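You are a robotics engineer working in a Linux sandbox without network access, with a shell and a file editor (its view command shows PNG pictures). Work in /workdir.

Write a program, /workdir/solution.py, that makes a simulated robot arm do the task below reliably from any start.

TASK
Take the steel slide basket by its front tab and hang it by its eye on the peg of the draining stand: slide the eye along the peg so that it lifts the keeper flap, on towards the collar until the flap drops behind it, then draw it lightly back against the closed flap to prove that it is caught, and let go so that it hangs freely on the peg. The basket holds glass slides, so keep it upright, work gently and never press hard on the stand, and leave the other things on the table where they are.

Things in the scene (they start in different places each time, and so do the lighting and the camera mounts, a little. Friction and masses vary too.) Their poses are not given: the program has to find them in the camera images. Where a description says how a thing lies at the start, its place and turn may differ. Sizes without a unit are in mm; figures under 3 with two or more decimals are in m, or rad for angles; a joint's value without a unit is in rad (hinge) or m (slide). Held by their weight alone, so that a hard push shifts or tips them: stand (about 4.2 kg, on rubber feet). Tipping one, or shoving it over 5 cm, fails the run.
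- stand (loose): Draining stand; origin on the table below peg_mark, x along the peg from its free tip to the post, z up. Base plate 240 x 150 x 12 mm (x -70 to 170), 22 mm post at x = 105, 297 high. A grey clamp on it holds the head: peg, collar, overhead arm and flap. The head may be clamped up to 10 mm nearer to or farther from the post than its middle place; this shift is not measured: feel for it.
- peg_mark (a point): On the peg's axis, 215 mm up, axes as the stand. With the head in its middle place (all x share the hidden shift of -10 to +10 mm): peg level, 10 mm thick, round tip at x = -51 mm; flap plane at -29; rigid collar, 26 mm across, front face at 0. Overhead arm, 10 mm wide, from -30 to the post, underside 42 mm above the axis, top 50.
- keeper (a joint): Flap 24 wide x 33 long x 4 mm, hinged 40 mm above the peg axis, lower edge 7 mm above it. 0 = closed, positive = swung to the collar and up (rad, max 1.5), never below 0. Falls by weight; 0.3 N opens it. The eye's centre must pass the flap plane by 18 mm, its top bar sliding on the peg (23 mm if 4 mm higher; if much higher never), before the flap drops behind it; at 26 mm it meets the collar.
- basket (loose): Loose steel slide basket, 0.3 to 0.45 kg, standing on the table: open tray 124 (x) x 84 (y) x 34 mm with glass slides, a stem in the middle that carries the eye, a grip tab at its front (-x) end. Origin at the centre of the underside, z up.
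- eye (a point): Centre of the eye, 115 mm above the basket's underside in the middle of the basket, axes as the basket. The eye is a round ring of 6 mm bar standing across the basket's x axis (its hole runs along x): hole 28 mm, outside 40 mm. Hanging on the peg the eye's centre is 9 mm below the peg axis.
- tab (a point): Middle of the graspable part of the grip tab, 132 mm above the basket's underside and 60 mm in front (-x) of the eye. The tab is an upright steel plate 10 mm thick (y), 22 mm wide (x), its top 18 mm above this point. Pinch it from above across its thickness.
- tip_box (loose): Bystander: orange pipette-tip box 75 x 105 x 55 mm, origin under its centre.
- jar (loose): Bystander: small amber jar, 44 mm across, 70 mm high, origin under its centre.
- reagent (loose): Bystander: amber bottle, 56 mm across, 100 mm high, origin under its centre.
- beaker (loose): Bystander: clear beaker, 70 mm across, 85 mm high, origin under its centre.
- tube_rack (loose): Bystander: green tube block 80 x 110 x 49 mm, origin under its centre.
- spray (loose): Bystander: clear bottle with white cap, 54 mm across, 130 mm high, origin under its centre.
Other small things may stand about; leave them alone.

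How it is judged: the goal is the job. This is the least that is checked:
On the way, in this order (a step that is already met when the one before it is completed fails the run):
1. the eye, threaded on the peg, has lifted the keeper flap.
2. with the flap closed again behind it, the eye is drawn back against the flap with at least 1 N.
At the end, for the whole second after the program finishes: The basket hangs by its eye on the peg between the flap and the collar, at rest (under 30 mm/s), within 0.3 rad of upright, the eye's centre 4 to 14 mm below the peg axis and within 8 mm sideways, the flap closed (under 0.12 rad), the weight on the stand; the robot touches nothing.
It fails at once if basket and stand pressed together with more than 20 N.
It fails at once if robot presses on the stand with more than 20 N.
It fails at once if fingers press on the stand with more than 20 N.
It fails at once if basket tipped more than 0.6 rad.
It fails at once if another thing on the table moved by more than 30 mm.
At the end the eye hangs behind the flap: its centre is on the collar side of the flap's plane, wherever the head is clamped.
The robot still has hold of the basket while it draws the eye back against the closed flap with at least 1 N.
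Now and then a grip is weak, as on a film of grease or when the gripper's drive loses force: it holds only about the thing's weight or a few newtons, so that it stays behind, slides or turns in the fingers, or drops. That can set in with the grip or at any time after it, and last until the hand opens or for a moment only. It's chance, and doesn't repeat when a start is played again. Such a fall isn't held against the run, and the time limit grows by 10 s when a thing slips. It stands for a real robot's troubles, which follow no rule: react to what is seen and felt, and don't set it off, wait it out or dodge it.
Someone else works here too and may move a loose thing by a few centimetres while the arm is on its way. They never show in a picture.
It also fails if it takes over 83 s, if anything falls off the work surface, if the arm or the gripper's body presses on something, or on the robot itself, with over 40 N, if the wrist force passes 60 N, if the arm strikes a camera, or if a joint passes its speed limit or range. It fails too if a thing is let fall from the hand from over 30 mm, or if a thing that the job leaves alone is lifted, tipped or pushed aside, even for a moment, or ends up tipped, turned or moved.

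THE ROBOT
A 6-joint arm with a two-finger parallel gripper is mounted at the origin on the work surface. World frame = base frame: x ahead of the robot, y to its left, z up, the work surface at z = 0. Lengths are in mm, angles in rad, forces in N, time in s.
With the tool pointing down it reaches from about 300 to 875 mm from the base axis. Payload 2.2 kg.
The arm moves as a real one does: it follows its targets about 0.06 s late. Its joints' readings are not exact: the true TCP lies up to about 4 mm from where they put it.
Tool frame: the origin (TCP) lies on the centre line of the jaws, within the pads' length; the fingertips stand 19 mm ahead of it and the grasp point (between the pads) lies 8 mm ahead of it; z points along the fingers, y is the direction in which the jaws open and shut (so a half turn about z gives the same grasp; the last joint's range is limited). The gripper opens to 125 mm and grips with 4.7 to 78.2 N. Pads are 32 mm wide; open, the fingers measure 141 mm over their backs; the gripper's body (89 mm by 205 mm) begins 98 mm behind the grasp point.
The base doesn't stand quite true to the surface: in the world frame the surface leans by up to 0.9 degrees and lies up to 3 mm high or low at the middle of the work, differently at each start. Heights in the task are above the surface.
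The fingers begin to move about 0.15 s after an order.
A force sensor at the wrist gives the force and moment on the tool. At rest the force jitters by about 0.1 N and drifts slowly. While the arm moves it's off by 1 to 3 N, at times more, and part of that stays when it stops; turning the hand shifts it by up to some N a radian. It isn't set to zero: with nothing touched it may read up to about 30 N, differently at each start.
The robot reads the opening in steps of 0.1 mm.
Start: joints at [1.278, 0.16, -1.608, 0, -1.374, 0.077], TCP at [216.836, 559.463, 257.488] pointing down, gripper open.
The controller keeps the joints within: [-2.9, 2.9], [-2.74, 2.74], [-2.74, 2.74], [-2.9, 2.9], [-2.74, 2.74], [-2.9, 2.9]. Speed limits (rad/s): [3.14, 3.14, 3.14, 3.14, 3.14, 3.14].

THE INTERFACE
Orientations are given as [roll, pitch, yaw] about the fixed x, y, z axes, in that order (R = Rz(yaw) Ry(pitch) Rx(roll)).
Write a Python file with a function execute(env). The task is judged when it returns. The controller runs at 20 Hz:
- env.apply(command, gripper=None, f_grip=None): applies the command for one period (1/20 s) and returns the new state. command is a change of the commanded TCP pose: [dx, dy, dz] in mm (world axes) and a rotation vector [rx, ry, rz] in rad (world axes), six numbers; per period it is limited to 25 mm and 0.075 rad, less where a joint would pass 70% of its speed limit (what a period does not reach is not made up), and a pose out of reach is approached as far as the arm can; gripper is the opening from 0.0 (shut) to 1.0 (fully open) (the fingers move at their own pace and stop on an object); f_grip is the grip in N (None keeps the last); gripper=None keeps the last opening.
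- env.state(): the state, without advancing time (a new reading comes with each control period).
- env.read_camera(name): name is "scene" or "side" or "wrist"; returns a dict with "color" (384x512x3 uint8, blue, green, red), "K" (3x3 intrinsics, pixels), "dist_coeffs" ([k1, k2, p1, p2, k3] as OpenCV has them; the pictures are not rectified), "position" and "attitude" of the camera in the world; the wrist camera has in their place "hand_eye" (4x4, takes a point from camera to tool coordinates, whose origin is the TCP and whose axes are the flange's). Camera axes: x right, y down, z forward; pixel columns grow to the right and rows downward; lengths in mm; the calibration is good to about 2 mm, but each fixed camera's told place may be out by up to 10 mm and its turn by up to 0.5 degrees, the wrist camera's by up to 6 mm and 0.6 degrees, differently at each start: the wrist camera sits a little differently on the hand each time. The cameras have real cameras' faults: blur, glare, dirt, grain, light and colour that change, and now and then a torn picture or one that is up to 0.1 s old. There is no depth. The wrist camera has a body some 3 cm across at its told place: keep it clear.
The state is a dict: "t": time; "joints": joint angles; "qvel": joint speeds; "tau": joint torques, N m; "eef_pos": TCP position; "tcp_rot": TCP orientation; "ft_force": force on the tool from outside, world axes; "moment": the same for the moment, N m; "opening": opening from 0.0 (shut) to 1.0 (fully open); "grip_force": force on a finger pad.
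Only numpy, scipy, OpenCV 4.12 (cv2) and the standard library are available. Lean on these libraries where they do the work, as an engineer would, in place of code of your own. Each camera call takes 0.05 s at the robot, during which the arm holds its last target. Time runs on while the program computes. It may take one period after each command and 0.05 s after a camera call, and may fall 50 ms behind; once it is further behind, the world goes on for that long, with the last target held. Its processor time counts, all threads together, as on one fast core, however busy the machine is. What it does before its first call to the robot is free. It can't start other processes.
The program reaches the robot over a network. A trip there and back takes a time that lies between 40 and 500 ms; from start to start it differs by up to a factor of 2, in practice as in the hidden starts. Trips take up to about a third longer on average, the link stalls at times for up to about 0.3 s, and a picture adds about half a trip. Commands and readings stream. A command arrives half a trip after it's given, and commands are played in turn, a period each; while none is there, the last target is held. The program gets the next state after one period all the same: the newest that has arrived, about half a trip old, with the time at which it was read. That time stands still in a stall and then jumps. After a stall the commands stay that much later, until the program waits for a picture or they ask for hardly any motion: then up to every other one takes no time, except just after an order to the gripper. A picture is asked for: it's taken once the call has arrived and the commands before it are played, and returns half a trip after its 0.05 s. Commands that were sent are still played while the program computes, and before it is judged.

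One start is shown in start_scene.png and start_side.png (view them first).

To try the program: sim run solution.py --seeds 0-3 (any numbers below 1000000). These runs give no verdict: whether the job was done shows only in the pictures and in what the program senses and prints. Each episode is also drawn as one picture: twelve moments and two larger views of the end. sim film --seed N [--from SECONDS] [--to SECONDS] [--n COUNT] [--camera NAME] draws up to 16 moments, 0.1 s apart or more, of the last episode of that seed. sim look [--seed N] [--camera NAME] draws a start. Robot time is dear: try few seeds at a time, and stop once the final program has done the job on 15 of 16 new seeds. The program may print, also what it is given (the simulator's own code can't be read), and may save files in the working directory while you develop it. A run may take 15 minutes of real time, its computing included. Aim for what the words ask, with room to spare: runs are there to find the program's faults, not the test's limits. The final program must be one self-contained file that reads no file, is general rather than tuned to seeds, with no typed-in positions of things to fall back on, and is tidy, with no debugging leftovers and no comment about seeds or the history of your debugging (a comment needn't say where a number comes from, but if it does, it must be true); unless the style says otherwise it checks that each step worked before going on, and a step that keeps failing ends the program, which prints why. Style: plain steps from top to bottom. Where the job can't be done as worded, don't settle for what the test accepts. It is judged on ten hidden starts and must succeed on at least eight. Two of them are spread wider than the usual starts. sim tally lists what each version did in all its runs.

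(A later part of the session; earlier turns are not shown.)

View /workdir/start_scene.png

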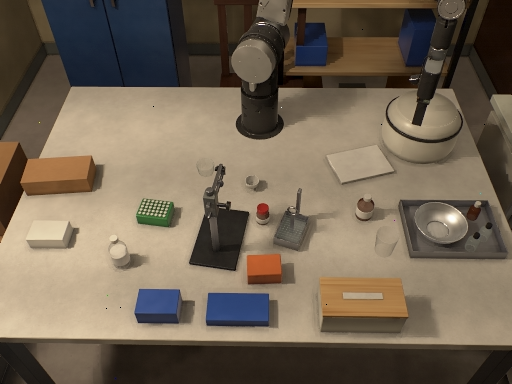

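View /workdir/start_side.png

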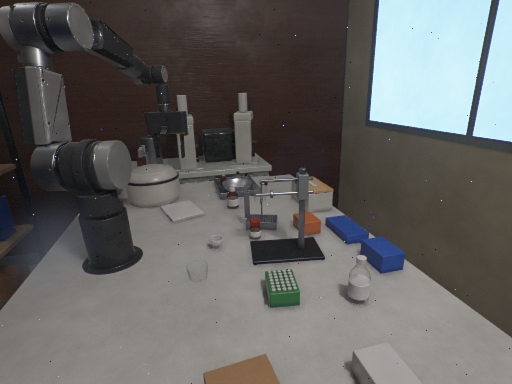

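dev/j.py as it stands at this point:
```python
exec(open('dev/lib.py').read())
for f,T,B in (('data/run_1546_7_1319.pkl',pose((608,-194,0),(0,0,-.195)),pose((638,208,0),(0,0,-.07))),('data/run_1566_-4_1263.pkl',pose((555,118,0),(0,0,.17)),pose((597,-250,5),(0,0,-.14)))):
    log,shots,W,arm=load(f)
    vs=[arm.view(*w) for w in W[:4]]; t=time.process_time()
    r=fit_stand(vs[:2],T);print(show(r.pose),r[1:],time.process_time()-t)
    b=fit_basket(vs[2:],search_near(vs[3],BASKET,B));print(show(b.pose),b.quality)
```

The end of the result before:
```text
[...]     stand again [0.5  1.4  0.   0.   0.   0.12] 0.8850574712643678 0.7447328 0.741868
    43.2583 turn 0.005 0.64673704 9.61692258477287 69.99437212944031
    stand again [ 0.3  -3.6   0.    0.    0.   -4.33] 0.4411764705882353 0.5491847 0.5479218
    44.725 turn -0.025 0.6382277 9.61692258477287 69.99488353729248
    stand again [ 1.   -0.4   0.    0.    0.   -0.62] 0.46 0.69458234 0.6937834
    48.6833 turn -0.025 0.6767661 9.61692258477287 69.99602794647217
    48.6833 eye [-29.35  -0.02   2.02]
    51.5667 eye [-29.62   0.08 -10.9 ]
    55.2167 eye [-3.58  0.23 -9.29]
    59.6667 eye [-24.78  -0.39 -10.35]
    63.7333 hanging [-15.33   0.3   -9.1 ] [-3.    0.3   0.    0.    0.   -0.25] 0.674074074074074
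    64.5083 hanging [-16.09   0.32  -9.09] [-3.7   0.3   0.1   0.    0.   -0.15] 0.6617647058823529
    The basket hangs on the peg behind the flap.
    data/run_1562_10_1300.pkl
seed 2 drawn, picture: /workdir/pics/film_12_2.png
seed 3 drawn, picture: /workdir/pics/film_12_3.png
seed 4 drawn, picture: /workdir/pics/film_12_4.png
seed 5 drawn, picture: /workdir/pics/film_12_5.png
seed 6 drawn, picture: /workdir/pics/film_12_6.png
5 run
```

```bash
cd /workdir; cat > dev/k.py <<'E'
exec(open('dev/lib.py').read())
log,shots,W,arm=load('data/run_1562_10_1300.pkl')
for i,(c,g,f,s) in enumerate(log):
    t=s['t']
    if (16.4<t<21 or 25.8<t<31) and (i%2==0 or g is not None or f is not None): print(round(t,2),g,f,s['eef_pos'],round(s['opening']*125,1),round(s['grip_force'],1),s['ft_force'],s['moment'])
I=[np.clip(w[0]['color']*(150/np.median(w[0]['color'])),0,255).astype(np.uint8)[:320] for w in W]
print(len(I))
cv2.imwrite('m.png',np.vstack([np.hstack(I[k:k+4]) for k in range(2,22,4)]))
E
python3 dev/k.py
```

View /workdir/m.png

```text
16.51 None None [497.31 255.75 147.64] 125.0 0.0 [-4.86 12.65  1.39] [ 0.29  0.15 -0.43]
16.6 None None [497.18 255.67 147.56] 125.0 0.0 [-4.85 12.53  0.8 ] [ 0.29  0.18 -0.44]
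16.66 0.0 70.0 [497.29 255.73 147.71] 125.0 0.0 [-4.9  12.53  1.19] [ 0.28  0.17 -0.42]
16.7 None None [497.29 255.73 147.75] 125.0 0.0 [-4.83 12.52  0.99] [ 0.28  0.17 -0.42]
16.81 None None [497.26 255.72 147.74] 125.0 0.0 [-4.91 12.56  0.92] [ 0.27  0.18 -0.42]
16.91 None None [497.27 255.73 147.78] 109.9 0.0 [-4.74 12.68  1.04] [ 0.29  0.18 -0.42]
17.0 None None [497.28 255.73 147.78] 86.2 0.0 [-4.91 12.51  1.15] [ 0.28  0.18 -0.45]
17.05 None None [497.28 255.74 147.79] 72.5 0.0 [-4.97 12.64  1.31] [ 0.3   0.17 -0.42]
17.05 None None [497.28 255.74 147.79] 72.5 0.0 [-4.97 12.64  1.31] [ 0.3   0.17 -0.42]
17.31 None None [497.27 255.77 147.77] 9.6 70.0 [-5.24 12.95  2.14] [ 0.41  0.16 -0.41]
17.4 None None [497.27 255.79 147.77] 9.6 70.0 [-4.98 12.9   0.8 ] [ 0.35  0.17 -0.4 ]
17.51 None None [497.27 255.79 147.75] 9.9 29.5 [-4.57 13.12  0.78] [ 0.35  0.17 -0.35]
17.6 None None [497.28 255.79 147.75] 9.9 13.3 [-5.   12.84  0.6 ] [ 0.34  0.15 -0.37]
17.71 None None [497.11 255.65 147.97] 9.9 13.1 [-4.13 13.2  -0.75] [ 0.39  0.06 -0.37]
17.81 None None [496.25 255.4  149.74] 9.9 13.1 [-5.12 13.41 -0.58] [ 0.54  0.18 -0.35]
17.9 None None [496.55 255.46 153.07] 9.9 13.1 [-4.74 12.54  0.32] [ 0.45  0.17 -0.36]
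18.01 None None [497.   255.65 156.98] 9.9 13.1 [-4.88 12.86  0.06] [ 0.34  0.16 -0.37]
18.11 None None [497.16 255.68 159.28] 9.9 13.1 [-4.9  12.18 -0.13] [ 0.29  0.16 -0.38]
18.21 None None [497.2  255.71 159.96] 9.9 13.1 [-4.93 12.65  0.61] [ 0.3   0.16 -0.39]
18.31 None None [497.2  255.72 159.96] 9.9 13.1 [-4.92 12.78  0.84] [ 0.29  0.17 -0.4 ]
18.41 None None [497.2  255.72 159.97] 9.9 13.1 [-5.19 12.61  0.7 ] [ 0.3   0.15 -0.41]
18.68 None 10 [497.2  255.72 159.96] 9.9 13.1 [-5.11 12.82  0.75] [ 0.29  0.17 -0.39]
18.77 None None [497.2  255.72 159.96] 9.9 10.0 [-4.95 12.59  0.35] [ 0.29  0.16 -0.38]
18.87 None None [497.2  255.72 159.96] 9.9 10.0 [-5.09 12.73  0.52] [ 0.29  0.16 -0.39]
18.98 None None [497.21 255.71 159.96] 9.9 10.0 [-5.51 12.71  2.69] [ 0.28  0.29 -0.39]
19.07 None None [497.22 255.73 159.94] 9.9 10.0 [-8.51 11.57  9.88] [ 0.03  1.01 -0.39]
19.18 None None [497.32 255.74 159.84] 9.9 10.0 [-10.88  10.83  15.07] [-0.24  1.52 -0.39]
19.27 None None [498.38 255.74 158.46] 9.9 10.0 [-8.69  9.84 14.42] [-0.39  1.05 -0.4 ]
19.37 None None [499.05 255.74 157.01] 9.9 10.0 [-8.01  9.71 15.  ] [-0.45  0.87 -0.4 ]
19.48 None None [499.52 255.75 155.3 ] 10.0 10.0 [-7.39  9.56 15.27] [-0.52  0.71 -0.38]
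19.57 None None [499.73 255.75 154.06] 10.0 10.0 [-6.91  9.44 15.72] [-0.55  0.64 -0.39]
19.68 None None [499.86 255.75 153.06] 10.0 10.0 [-6.72  9.5  15.46] [-0.57  0.6  -0.39]
19.73 1.0 70.0 [499.89 255.76 152.8 ] 10.0 10.0 [-6.84  9.67 15.24] [-0.56  0.58 -0.39]
19.77 None None [499.89 255.72 152.77] 9.6 70.0 [-7.13  9.39 15.68] [-0.59  0.63 -0.39]
19.88 None None [499.89 255.72 152.76] 9.6 70.0 [-6.95  9.35 15.84] [-0.58  0.63 -0.38]
19.98 None None [498.55 256.44 149.38] 24.7 0.0 [-5.78 13.78 -0.2 ] [ 0.37  0.23 -0.44]
20.07 None None [497.96 255.87 148.5 ] 50.8 0.0 [-5.03 13.13  1.35] [ 0.31  0.19 -0.44]
20.15 None None [497.83 255.8  148.37] 71.3 0.0 [-4.76 13.18  1.51] [ 0.3   0.17 -0.44]
20.15 None None [497.83 255.8  148.37] 71.3 0.0 [-4.76 13.18  1.51] [ 0.3   0.17 -0.44]
20.38 None None [497.3  255.67 147.93] 122.4 0.0 [-5.15 12.94  1.22] [ 0.3   0.18 -0.44]
20.47 None None [497.32 255.64 147.88] 124.6 0.0 [-4.91 12.69  1.58] [ 0.29  0.18 -0.44]
20.57 None None [497.27 255.77 147.84] 125.0 0.0 [-4.99 12.61  1.52] [ 0.29  0.21 -0.41]
20.67 None None [495.97 254.97 148.61] 125.0 0.0 [-5.07 12.9  -0.68] [ 0.3   0.14 -0.44]
20.77 None None [494.86 254.44 160.42] 125.0 0.0 [-5.35 11.68  0.29] [ 0.26  0.21 -0.44]
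20.88 None None [497.16 255.84 180.49] 125.0 0.0 [-5.21 12.45  1.91] [ 0.33  0.14 -0.42]
20.98 None None [497.82 256.27 200.8 ] 125.0 0.0 [-5.45 13.87  1.86] [ 0.28  0.18 -0.43]
25.93 None None [497.61 255.97 146.69] 125.0 0.0 [-4.84 12.74  0.84] [ 0.29  0.16 -0.44]
26.01 None None [497.6  255.97 146.8 ] 125.0 0.0 [-5.07 12.74  1.11] [ 0.29  0.18 -0.43]
26.01 0.0 70.0 [497.6  255.97 146.8 ] 125.0 0.0 [-5.07 12.74  1.11] [ 0.29  0.18 -0.43]
26.13 None None [497.67 256.   146.91] 125.0 0.0 [-5.1  12.75  1.32] [ 0.28  0.16 -0.44]
26.24 None None [497.63 255.98 146.91] 125.0 0.0 [-4.98 12.52  1.04] [ 0.28  0.18 -0.43]
26.34 None None [497.67 256.01 146.96] 119.0 0.0 [-4.96 12.65  1.13] [ 0.29  0.18 -0.43]
26.44 None None [497.65 256.   146.95] 95.1 0.0 [-4.95 12.75  1.07] [ 0.28  0.17 -0.43]
26.54 None None [497.66 256.   146.95] 68.0 0.0 [-4.97 12.87  1.19] [ 0.28  0.17 -0.43]
26.63 None None [497.65 255.99 146.95] 42.8 0.0 [-5.   12.66  1.34] [ 0.29  0.18 -0.41]
26.73 None None [497.66 256.   146.96] 15.1 0.0 [-4.97 12.49  1.09] [ 0.28  0.18 -0.43]
26.84 None None [497.62 256.04 146.91] 9.6 70.0 [-5.4  12.68  0.91] [ 0.33  0.18 -0.41]
26.93 None None [497.61 256.04 146.91] 9.6 70.0 [-5.   12.89  0.97] [ 0.34  0.17 -0.41]
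27.04 None None [497.64 256.05 146.92] 9.6 70.0 [-4.94 12.92  0.99] [ 0.33  0.16 -0.35]
27.13 None None [497.64 256.05 146.92] 9.6 70.0 [-4.47 12.97  0.41] [ 0.31  0.13 -0.38]
27.23 None None [497.15 255.74 147.2 ] 9.6 70.0 [-4.42 12.56 -1.75] [ 0.36  0.12 -0.41]
27.34 None None [495.97 255.01 149.34] 9.6 70.0 [-4.89 11.73 -1.74] [ 0.25  0.23 -0.44]
27.44 None None [496.89 255.63 153.53] 9.6 70.0 [-4.81 12.71 -1.91] [ 0.28  0.2  -0.43]
27.54 None None [497.44 255.93 156.99] 9.6 70.0 [-4.91 12.82 -1.95] [ 0.27  0.21 -0.43]
27.64 None None [497.54 256.03 158.81] 9.6 70.0 [-4.49 12.78 -1.4 ] [ 0.28  0.26 -0.41]
27.74 None None [497.51 256.03 159.02] 9.6 70.0 [-5.13 12.76 -1.35] [ 0.3   0.22 -0.43]
27.84 None None [497.55 256.03 159.06] 9.6 70.0 [-5.07 12.85 -1.44] [ 0.29  0.24 -0.42]
27.94 None None [497.52 256.03 159.03] 9.6 70.0 [-4.82 12.77 -1.38] [ 0.29  0.22 -0.42]
28.23 None 10 [497.54 255.99 159.05] 9.6 70.0 [-5.1  12.77 -1.66] [ 0.33  0.25 -0.42]
28.28 None None [497.61 256.04 159.13] 10.0 10.0 [-4.93 12.66 -1.09] [ 0.31  0.23 -0.42]
28.38 None None [497.64 256.03 159.15] 10.0 10.0 [-5.11 12.6  -1.25] [ 0.3   0.23 -0.42]
28.48 None None [497.63 256.03 159.14] 10.0 10.0 [-4.93 12.86 -1.13] [ 0.3   0.26 -0.42]
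28.58 None None [497.48 256.1  158.95] 10.0 10.0 [-7.07 12.71  2.56] [ 0.34  0.61 -0.42]
28.68 None None [497.26 256.27 158.68] 10.0 10.0 [-10.76  12.35   8.1 ] [ 0.22  1.54 -0.43]
28.78 None None [496.97 256.27 156.75] 10.0 10.0 [-10.27  13.2    7.01] [ 0.28  1.44 -0.44]
28.88 None None [497.48 256.36 154.32] 10.0 10.0 [-9.81 12.62  5.93] [ 0.24  1.28 -0.46]
28.98 None None [497.58 256.32 151.96] 10.0 10.0 [-9.36 13.17  5.17] [ 0.28  1.11 -0.44]
29.08 None None [497.52 256.36 149.72] 10.0 10.0 [-9.6  12.9   4.68] [ 0.28  1.09 -0.43]
29.18 None None [497.58 256.3  148.05] 10.0 10.0 [-8.47 12.69  4.03] [ 0.29  0.96 -0.42]
29.27 1.0 70.0 [497.7  256.33 147.46] 10.0 10.0 [-8.16 12.61  3.64] [ 0.26  0.95 -0.44]
29.38 None None [497.83 256.3  147.44] 9.7 70.0 [-8.44 12.91  6.09] [ 0.28  1.04 -0.45]
29.48 None None [499.03 256.54 147.16] 14.2 0.0 [-2.93 13.12  1.49] [ 0.34 -0.03 -0.44]
29.58 None None [498.92 256.23 146.59] 37.4 0.0 [-4.99 12.88  1.1 ] [ 0.3   0.21 -0.42]
29.68 None None [499.08 256.08 146.62] 64.5 0.0 [-4.94 12.38  1.05] [ 0.25  0.16 -0.42]
29.78 None None [498.96 256.23 146.58] 92.0 0.0 [-4.79 12.59  0.94] [ 0.29  0.19 -0.43]
29.88 None None [498.98 256.23 146.6 ] 117.7 0.0 [-5.11 13.03  1.05] [ 0.29  0.19 -0.44]
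29.98 None None [499.04 256.16 146.6 ] 124.1 0.0 [-4.71 12.69  1.2 ] [ 0.27  0.17 -0.43]
30.07 None None [498.99 256.23 146.59] 124.9 0.0 [-5.07 12.92  1.08] [ 0.29  0.18 -0.42]
30.18 None None [497.66 255.41 147.16] 125.0 0.0 [-5.12 13.49 -1.33] [ 0.33  0.12 -0.43]
30.28 None None [495.77 254.23 156.64] 125.0 0.0 [-4.75 12.77  0.58] [ 0.25  0.2  -0.45]
30.38 None None [498.05 255.65 176.16] 125.0 0.0 [-5.81 12.37  1.09] [ 0.3   0.14 -0.43]
30.48 None None [499.47 256.56 195.85] 125.0 0.0 [-4.98 12.62  1.34] [ 0.34  0.1  -0.44]
30.57 None None [498.98 256.22 212.13] 125.0 0.0 [-6.35 12.7   0.93] [ 0.27  0.21 -0.44]
30.68 None None [499.98 256.85 229.3 ] 125.0 0.0 [-5.4  14.08  1.98] [ 0.3   0.16 -0.43]
30.78 None None [499.89 256.83 236.8 ] 125.0 0.0 [-4.65 12.64  2.12] [ 0.3   0.16 -0.41]
30.84 None None [499.47 256.74 237.16] 125.0 0.0 [-4.22 12.91  1.56] [ 0.3   0.14 -0.43]
30.98 None None [498.91 256.71 236.66] 125.0 0.0 [-4.46 12.73  1.34] [ 0.32  0.13 -0.44]
22
```

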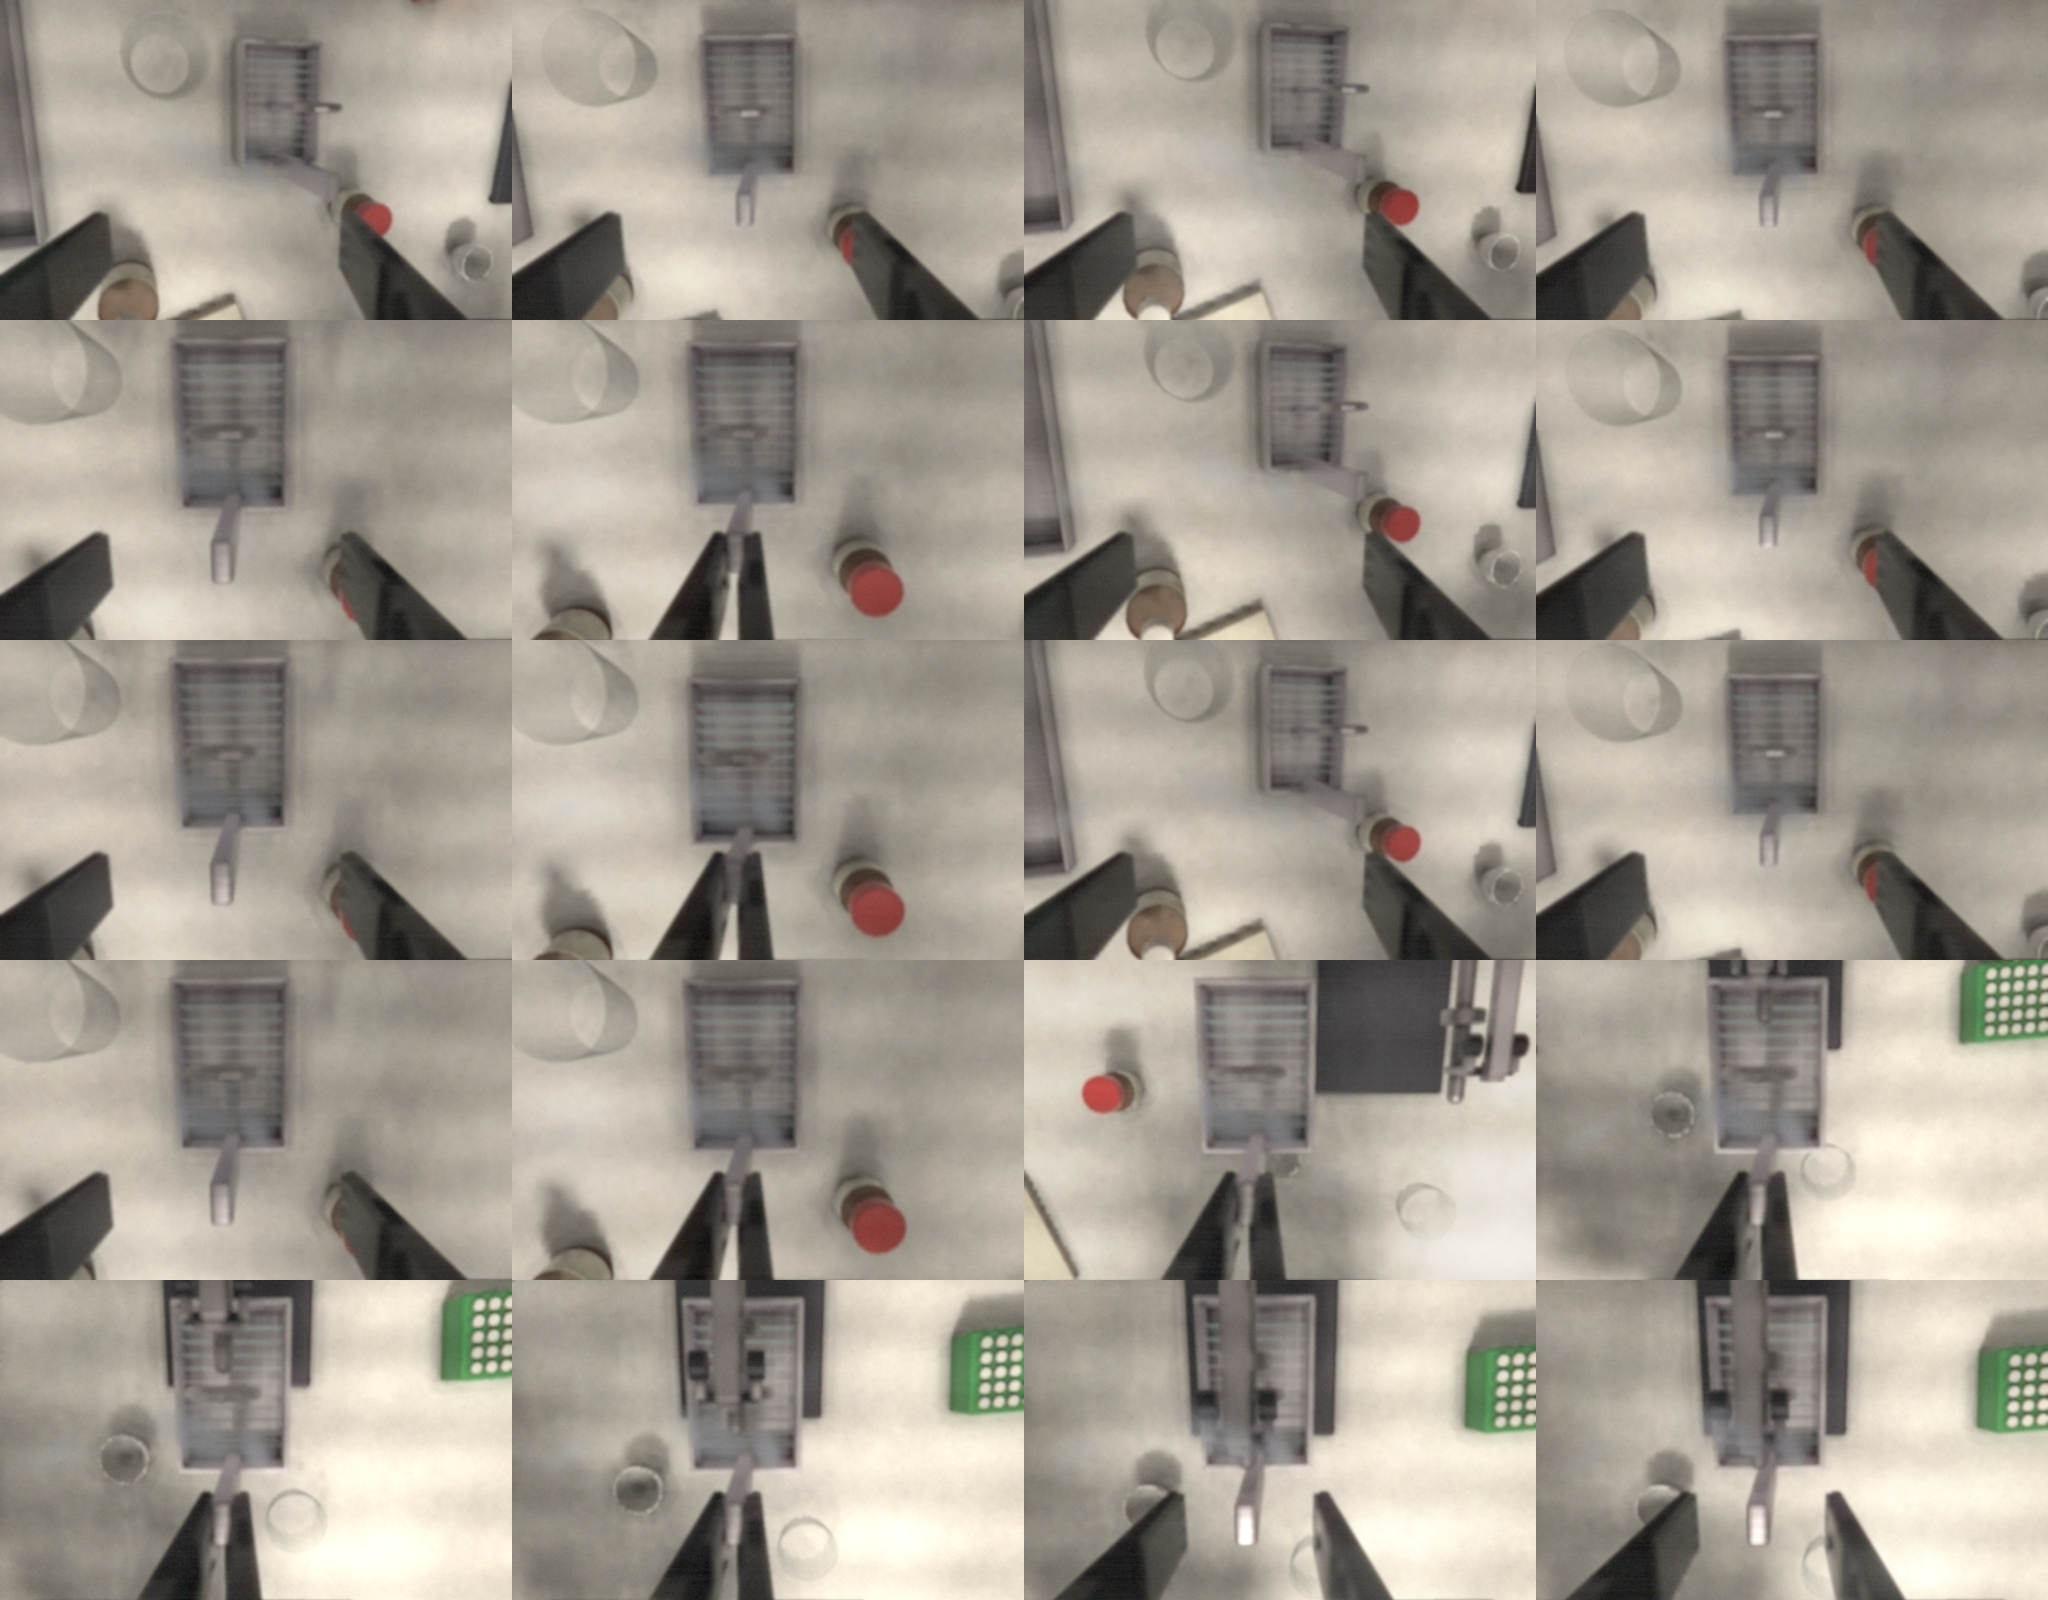

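```bash
cd /workdir; cat > dev/l.py <<'E'
exec(open('dev/lib.py').read())
import builtins
rng=np.random.default_rng(0)
R={'1559_15_1300':(581,-152,-8.3),'1545_7_1313':(515,167,1.4),'1572_40_1297':(598,278,-9.7),'1554_-10_1301':(528,239,-5.4),'1562_10_1300':(489,-143,-2.9),'1566_-4_1263':(555,118,9.7)}
for f,(x,y,a) in R.items():
    log,shots,W,arm=load(f'data/run_{f}.pkl')
    r=fit_stand([arm.view(*w) for w in W[:2]],pose((x,y,0),(0,0,np.radians(a)))); model=shifted(STAND+HEAD,r.shift)
    K=[w for w in W if w[2]<12 and w[1][2,3]>230][:3]
    for n,w in enumerate(K):
        v=arm.view(*w); v.blockers.append((w[1]@IN_HAND,bounds(TRAY)+[[-4],[4]]))
        out=[]
        for k in range(8):
            d=rng.uniform(15,45)*(k>0); th=rng.uniform(0,6.3); T=r.pose@pose((d*np.cos(th),d*np.sin(th),0),(0,0,rng.uniform(-.1,.1)*(k>0)))
            e=search_near(v,model,T); here=v.scores(model,T,grid(4,1)).max(); there=v.scores(model,e,grid(0,1)).max()
            out.append('%.2f/%.2f(%2.0f)'%(here,there,gap(fit([v],model,e,ON_TABLE).pose,r.pose,(-40,0,215))))
        print(f[:4],n,len(v.outline(model,r.pose).points),*out)
E
OMP_NUM_THREADS=1 python3 dev/l.py
```

```text
1559 0 92 0.73/0.73( 2) 0.46/0.74( 2) 0.39/0.74( 2) 0.35/0.73( 2) 0.29/0.73( 2) 0.37/0.74( 2) 0.41/0.74( 2) 0.46/0.74( 2)
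1559 1 41 0.66/0.70( 4) 0.37/0.47(23) 0.34/0.45(22) 0.45/0.38(85) 0.35/0.69( 4) 0.36/0.36(78) 0.31/0.44(50) 0.20/0.67( 4)
1559 2 54 0.69/0.70( 3) 0.31/0.68( 1) 0.35/0.69( 1) 0.15/0.69( 2) 0.28/0.69( 1) 0.30/0.42(58) 0.52/0.68( 5) 0.37/0.47(66)
1545 0 80 0.74/0.74( 2) 0.31/0.74( 2) 0.31/0.74( 2) 0.38/0.74( 2) 0.36/0.73( 2) 0.38/0.74( 2) 0.37/0.74( 2) 0.30/0.74( 2)
1545 1 34 0.60/0.59( 2) 0.40/0.34(61) 0.26/0.61( 6) 0.39/0.47(30) 0.32/0.63( 3) 0.43/0.62( 2) 0.40/0.35(51) 0.46/0.61( 2)
1545 2 51 0.67/0.64( 1) 0.19/0.64( 2) 0.14/0.63( 1) 0.34/0.50( 8) 0.28/0.48(67) 0.30/0.60( 6) 0.23/0.32(67) 0.32/0.65( 1)
1572 0 83 0.68/0.68( 1) 0.32/0.68( 2) 0.36/0.69( 1) 0.37/0.68( 1) 0.27/0.68( 2) 0.35/0.68( 2) 0.42/0.67( 1) 0.41/0.67( 1)
1572 1 35 0.55/0.58( 4) 0.21/0.48(30) 0.20/0.56( 7) 0.20/0.59( 7) 0.19/0.47(38) 0.28/0.39(21) 0.38/0.58( 7) 0.28/0.46(38)
1572 2 53 0.64/0.63( 2) 0.66/0.64( 2) 0.28/0.46(25) 0.36/0.54( 9) 0.36/0.45(38) 0.48/0.53( 9) 0.32/0.54( 9) 0.38/0.61(28)
1554 0 70 0.56/0.57( 2) 0.29/0.57( 2) 0.33/0.57( 2) 0.29/0.57( 2) 0.29/0.58( 2) 0.32/0.57( 2) 0.31/0.57( 2) 0.28/0.57( 2)
1554 1 30 0.52/0.32(25) 0.24/0.32(26) 0.41/0.60( 4) 0.30/0.36(84) 0.33/0.34(21) 0.34/0.33(23) 0.25/0.58( 4) 0.24/0.32(21)
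1554 2 53 0.62/0.63( 2) 0.33/0.48( 8) 0.24/0.63( 3) 0.31/0.62( 2) 0.27/0.44(66) 0.42/0.43(66) 0.35/0.44(64) 0.21/0.31(66)
1562 0 87 0.74/0.74( 1) 0.47/0.74( 1) 0.29/0.75( 1) 0.27/0.74( 1) 0.27/0.75( 2) 0.31/0.74( 2) 0.32/0.74( 1) 0.30/0.74( 1)
1562 1 35 0.56/0.55( 2) 0.32/0.36(19) 0.37/0.64( 5) 0.48/0.60( 5) 0.24/0.43(49) 0.33/0.47(27) 0.22/0.61(27) 0.33/0.44(35)
1562 2 51 0.69/0.69( 1) 0.66/0.71( 1) 0.29/0.55(21) 0.31/0.70( 1) 0.57/0.70( 1) 0.35/0.49(10) 0.31/0.70( 1) 0.21/0.53( 5)
1566 0 84 0.68/0.68( 2) 0.41/0.68( 2) 0.36/0.69( 2) 0.43/0.67( 2) 0.43/0.67( 2) 0.32/0.68( 2) 0.35/0.68( 2) 0.45/0.68( 2)
1566 1 36 0.64/0.64( 3) 0.40/0.41(20) 0.41/0.64( 3) 0.41/0.65( 3) 0.44/0.60( 6) 0.40/0.64( 3) 0.63/0.64( 3) 0.19/0.64( 3)
1566 2 43 0.66/0.69( 2) 0.54/0.66( 3) 0.40/0.68( 2) 0.39/0.49(22) 0.32/0.68( 3) 0.40/0.54(10) 0.44/0.66( 2) 0.38/0.47(28)
```

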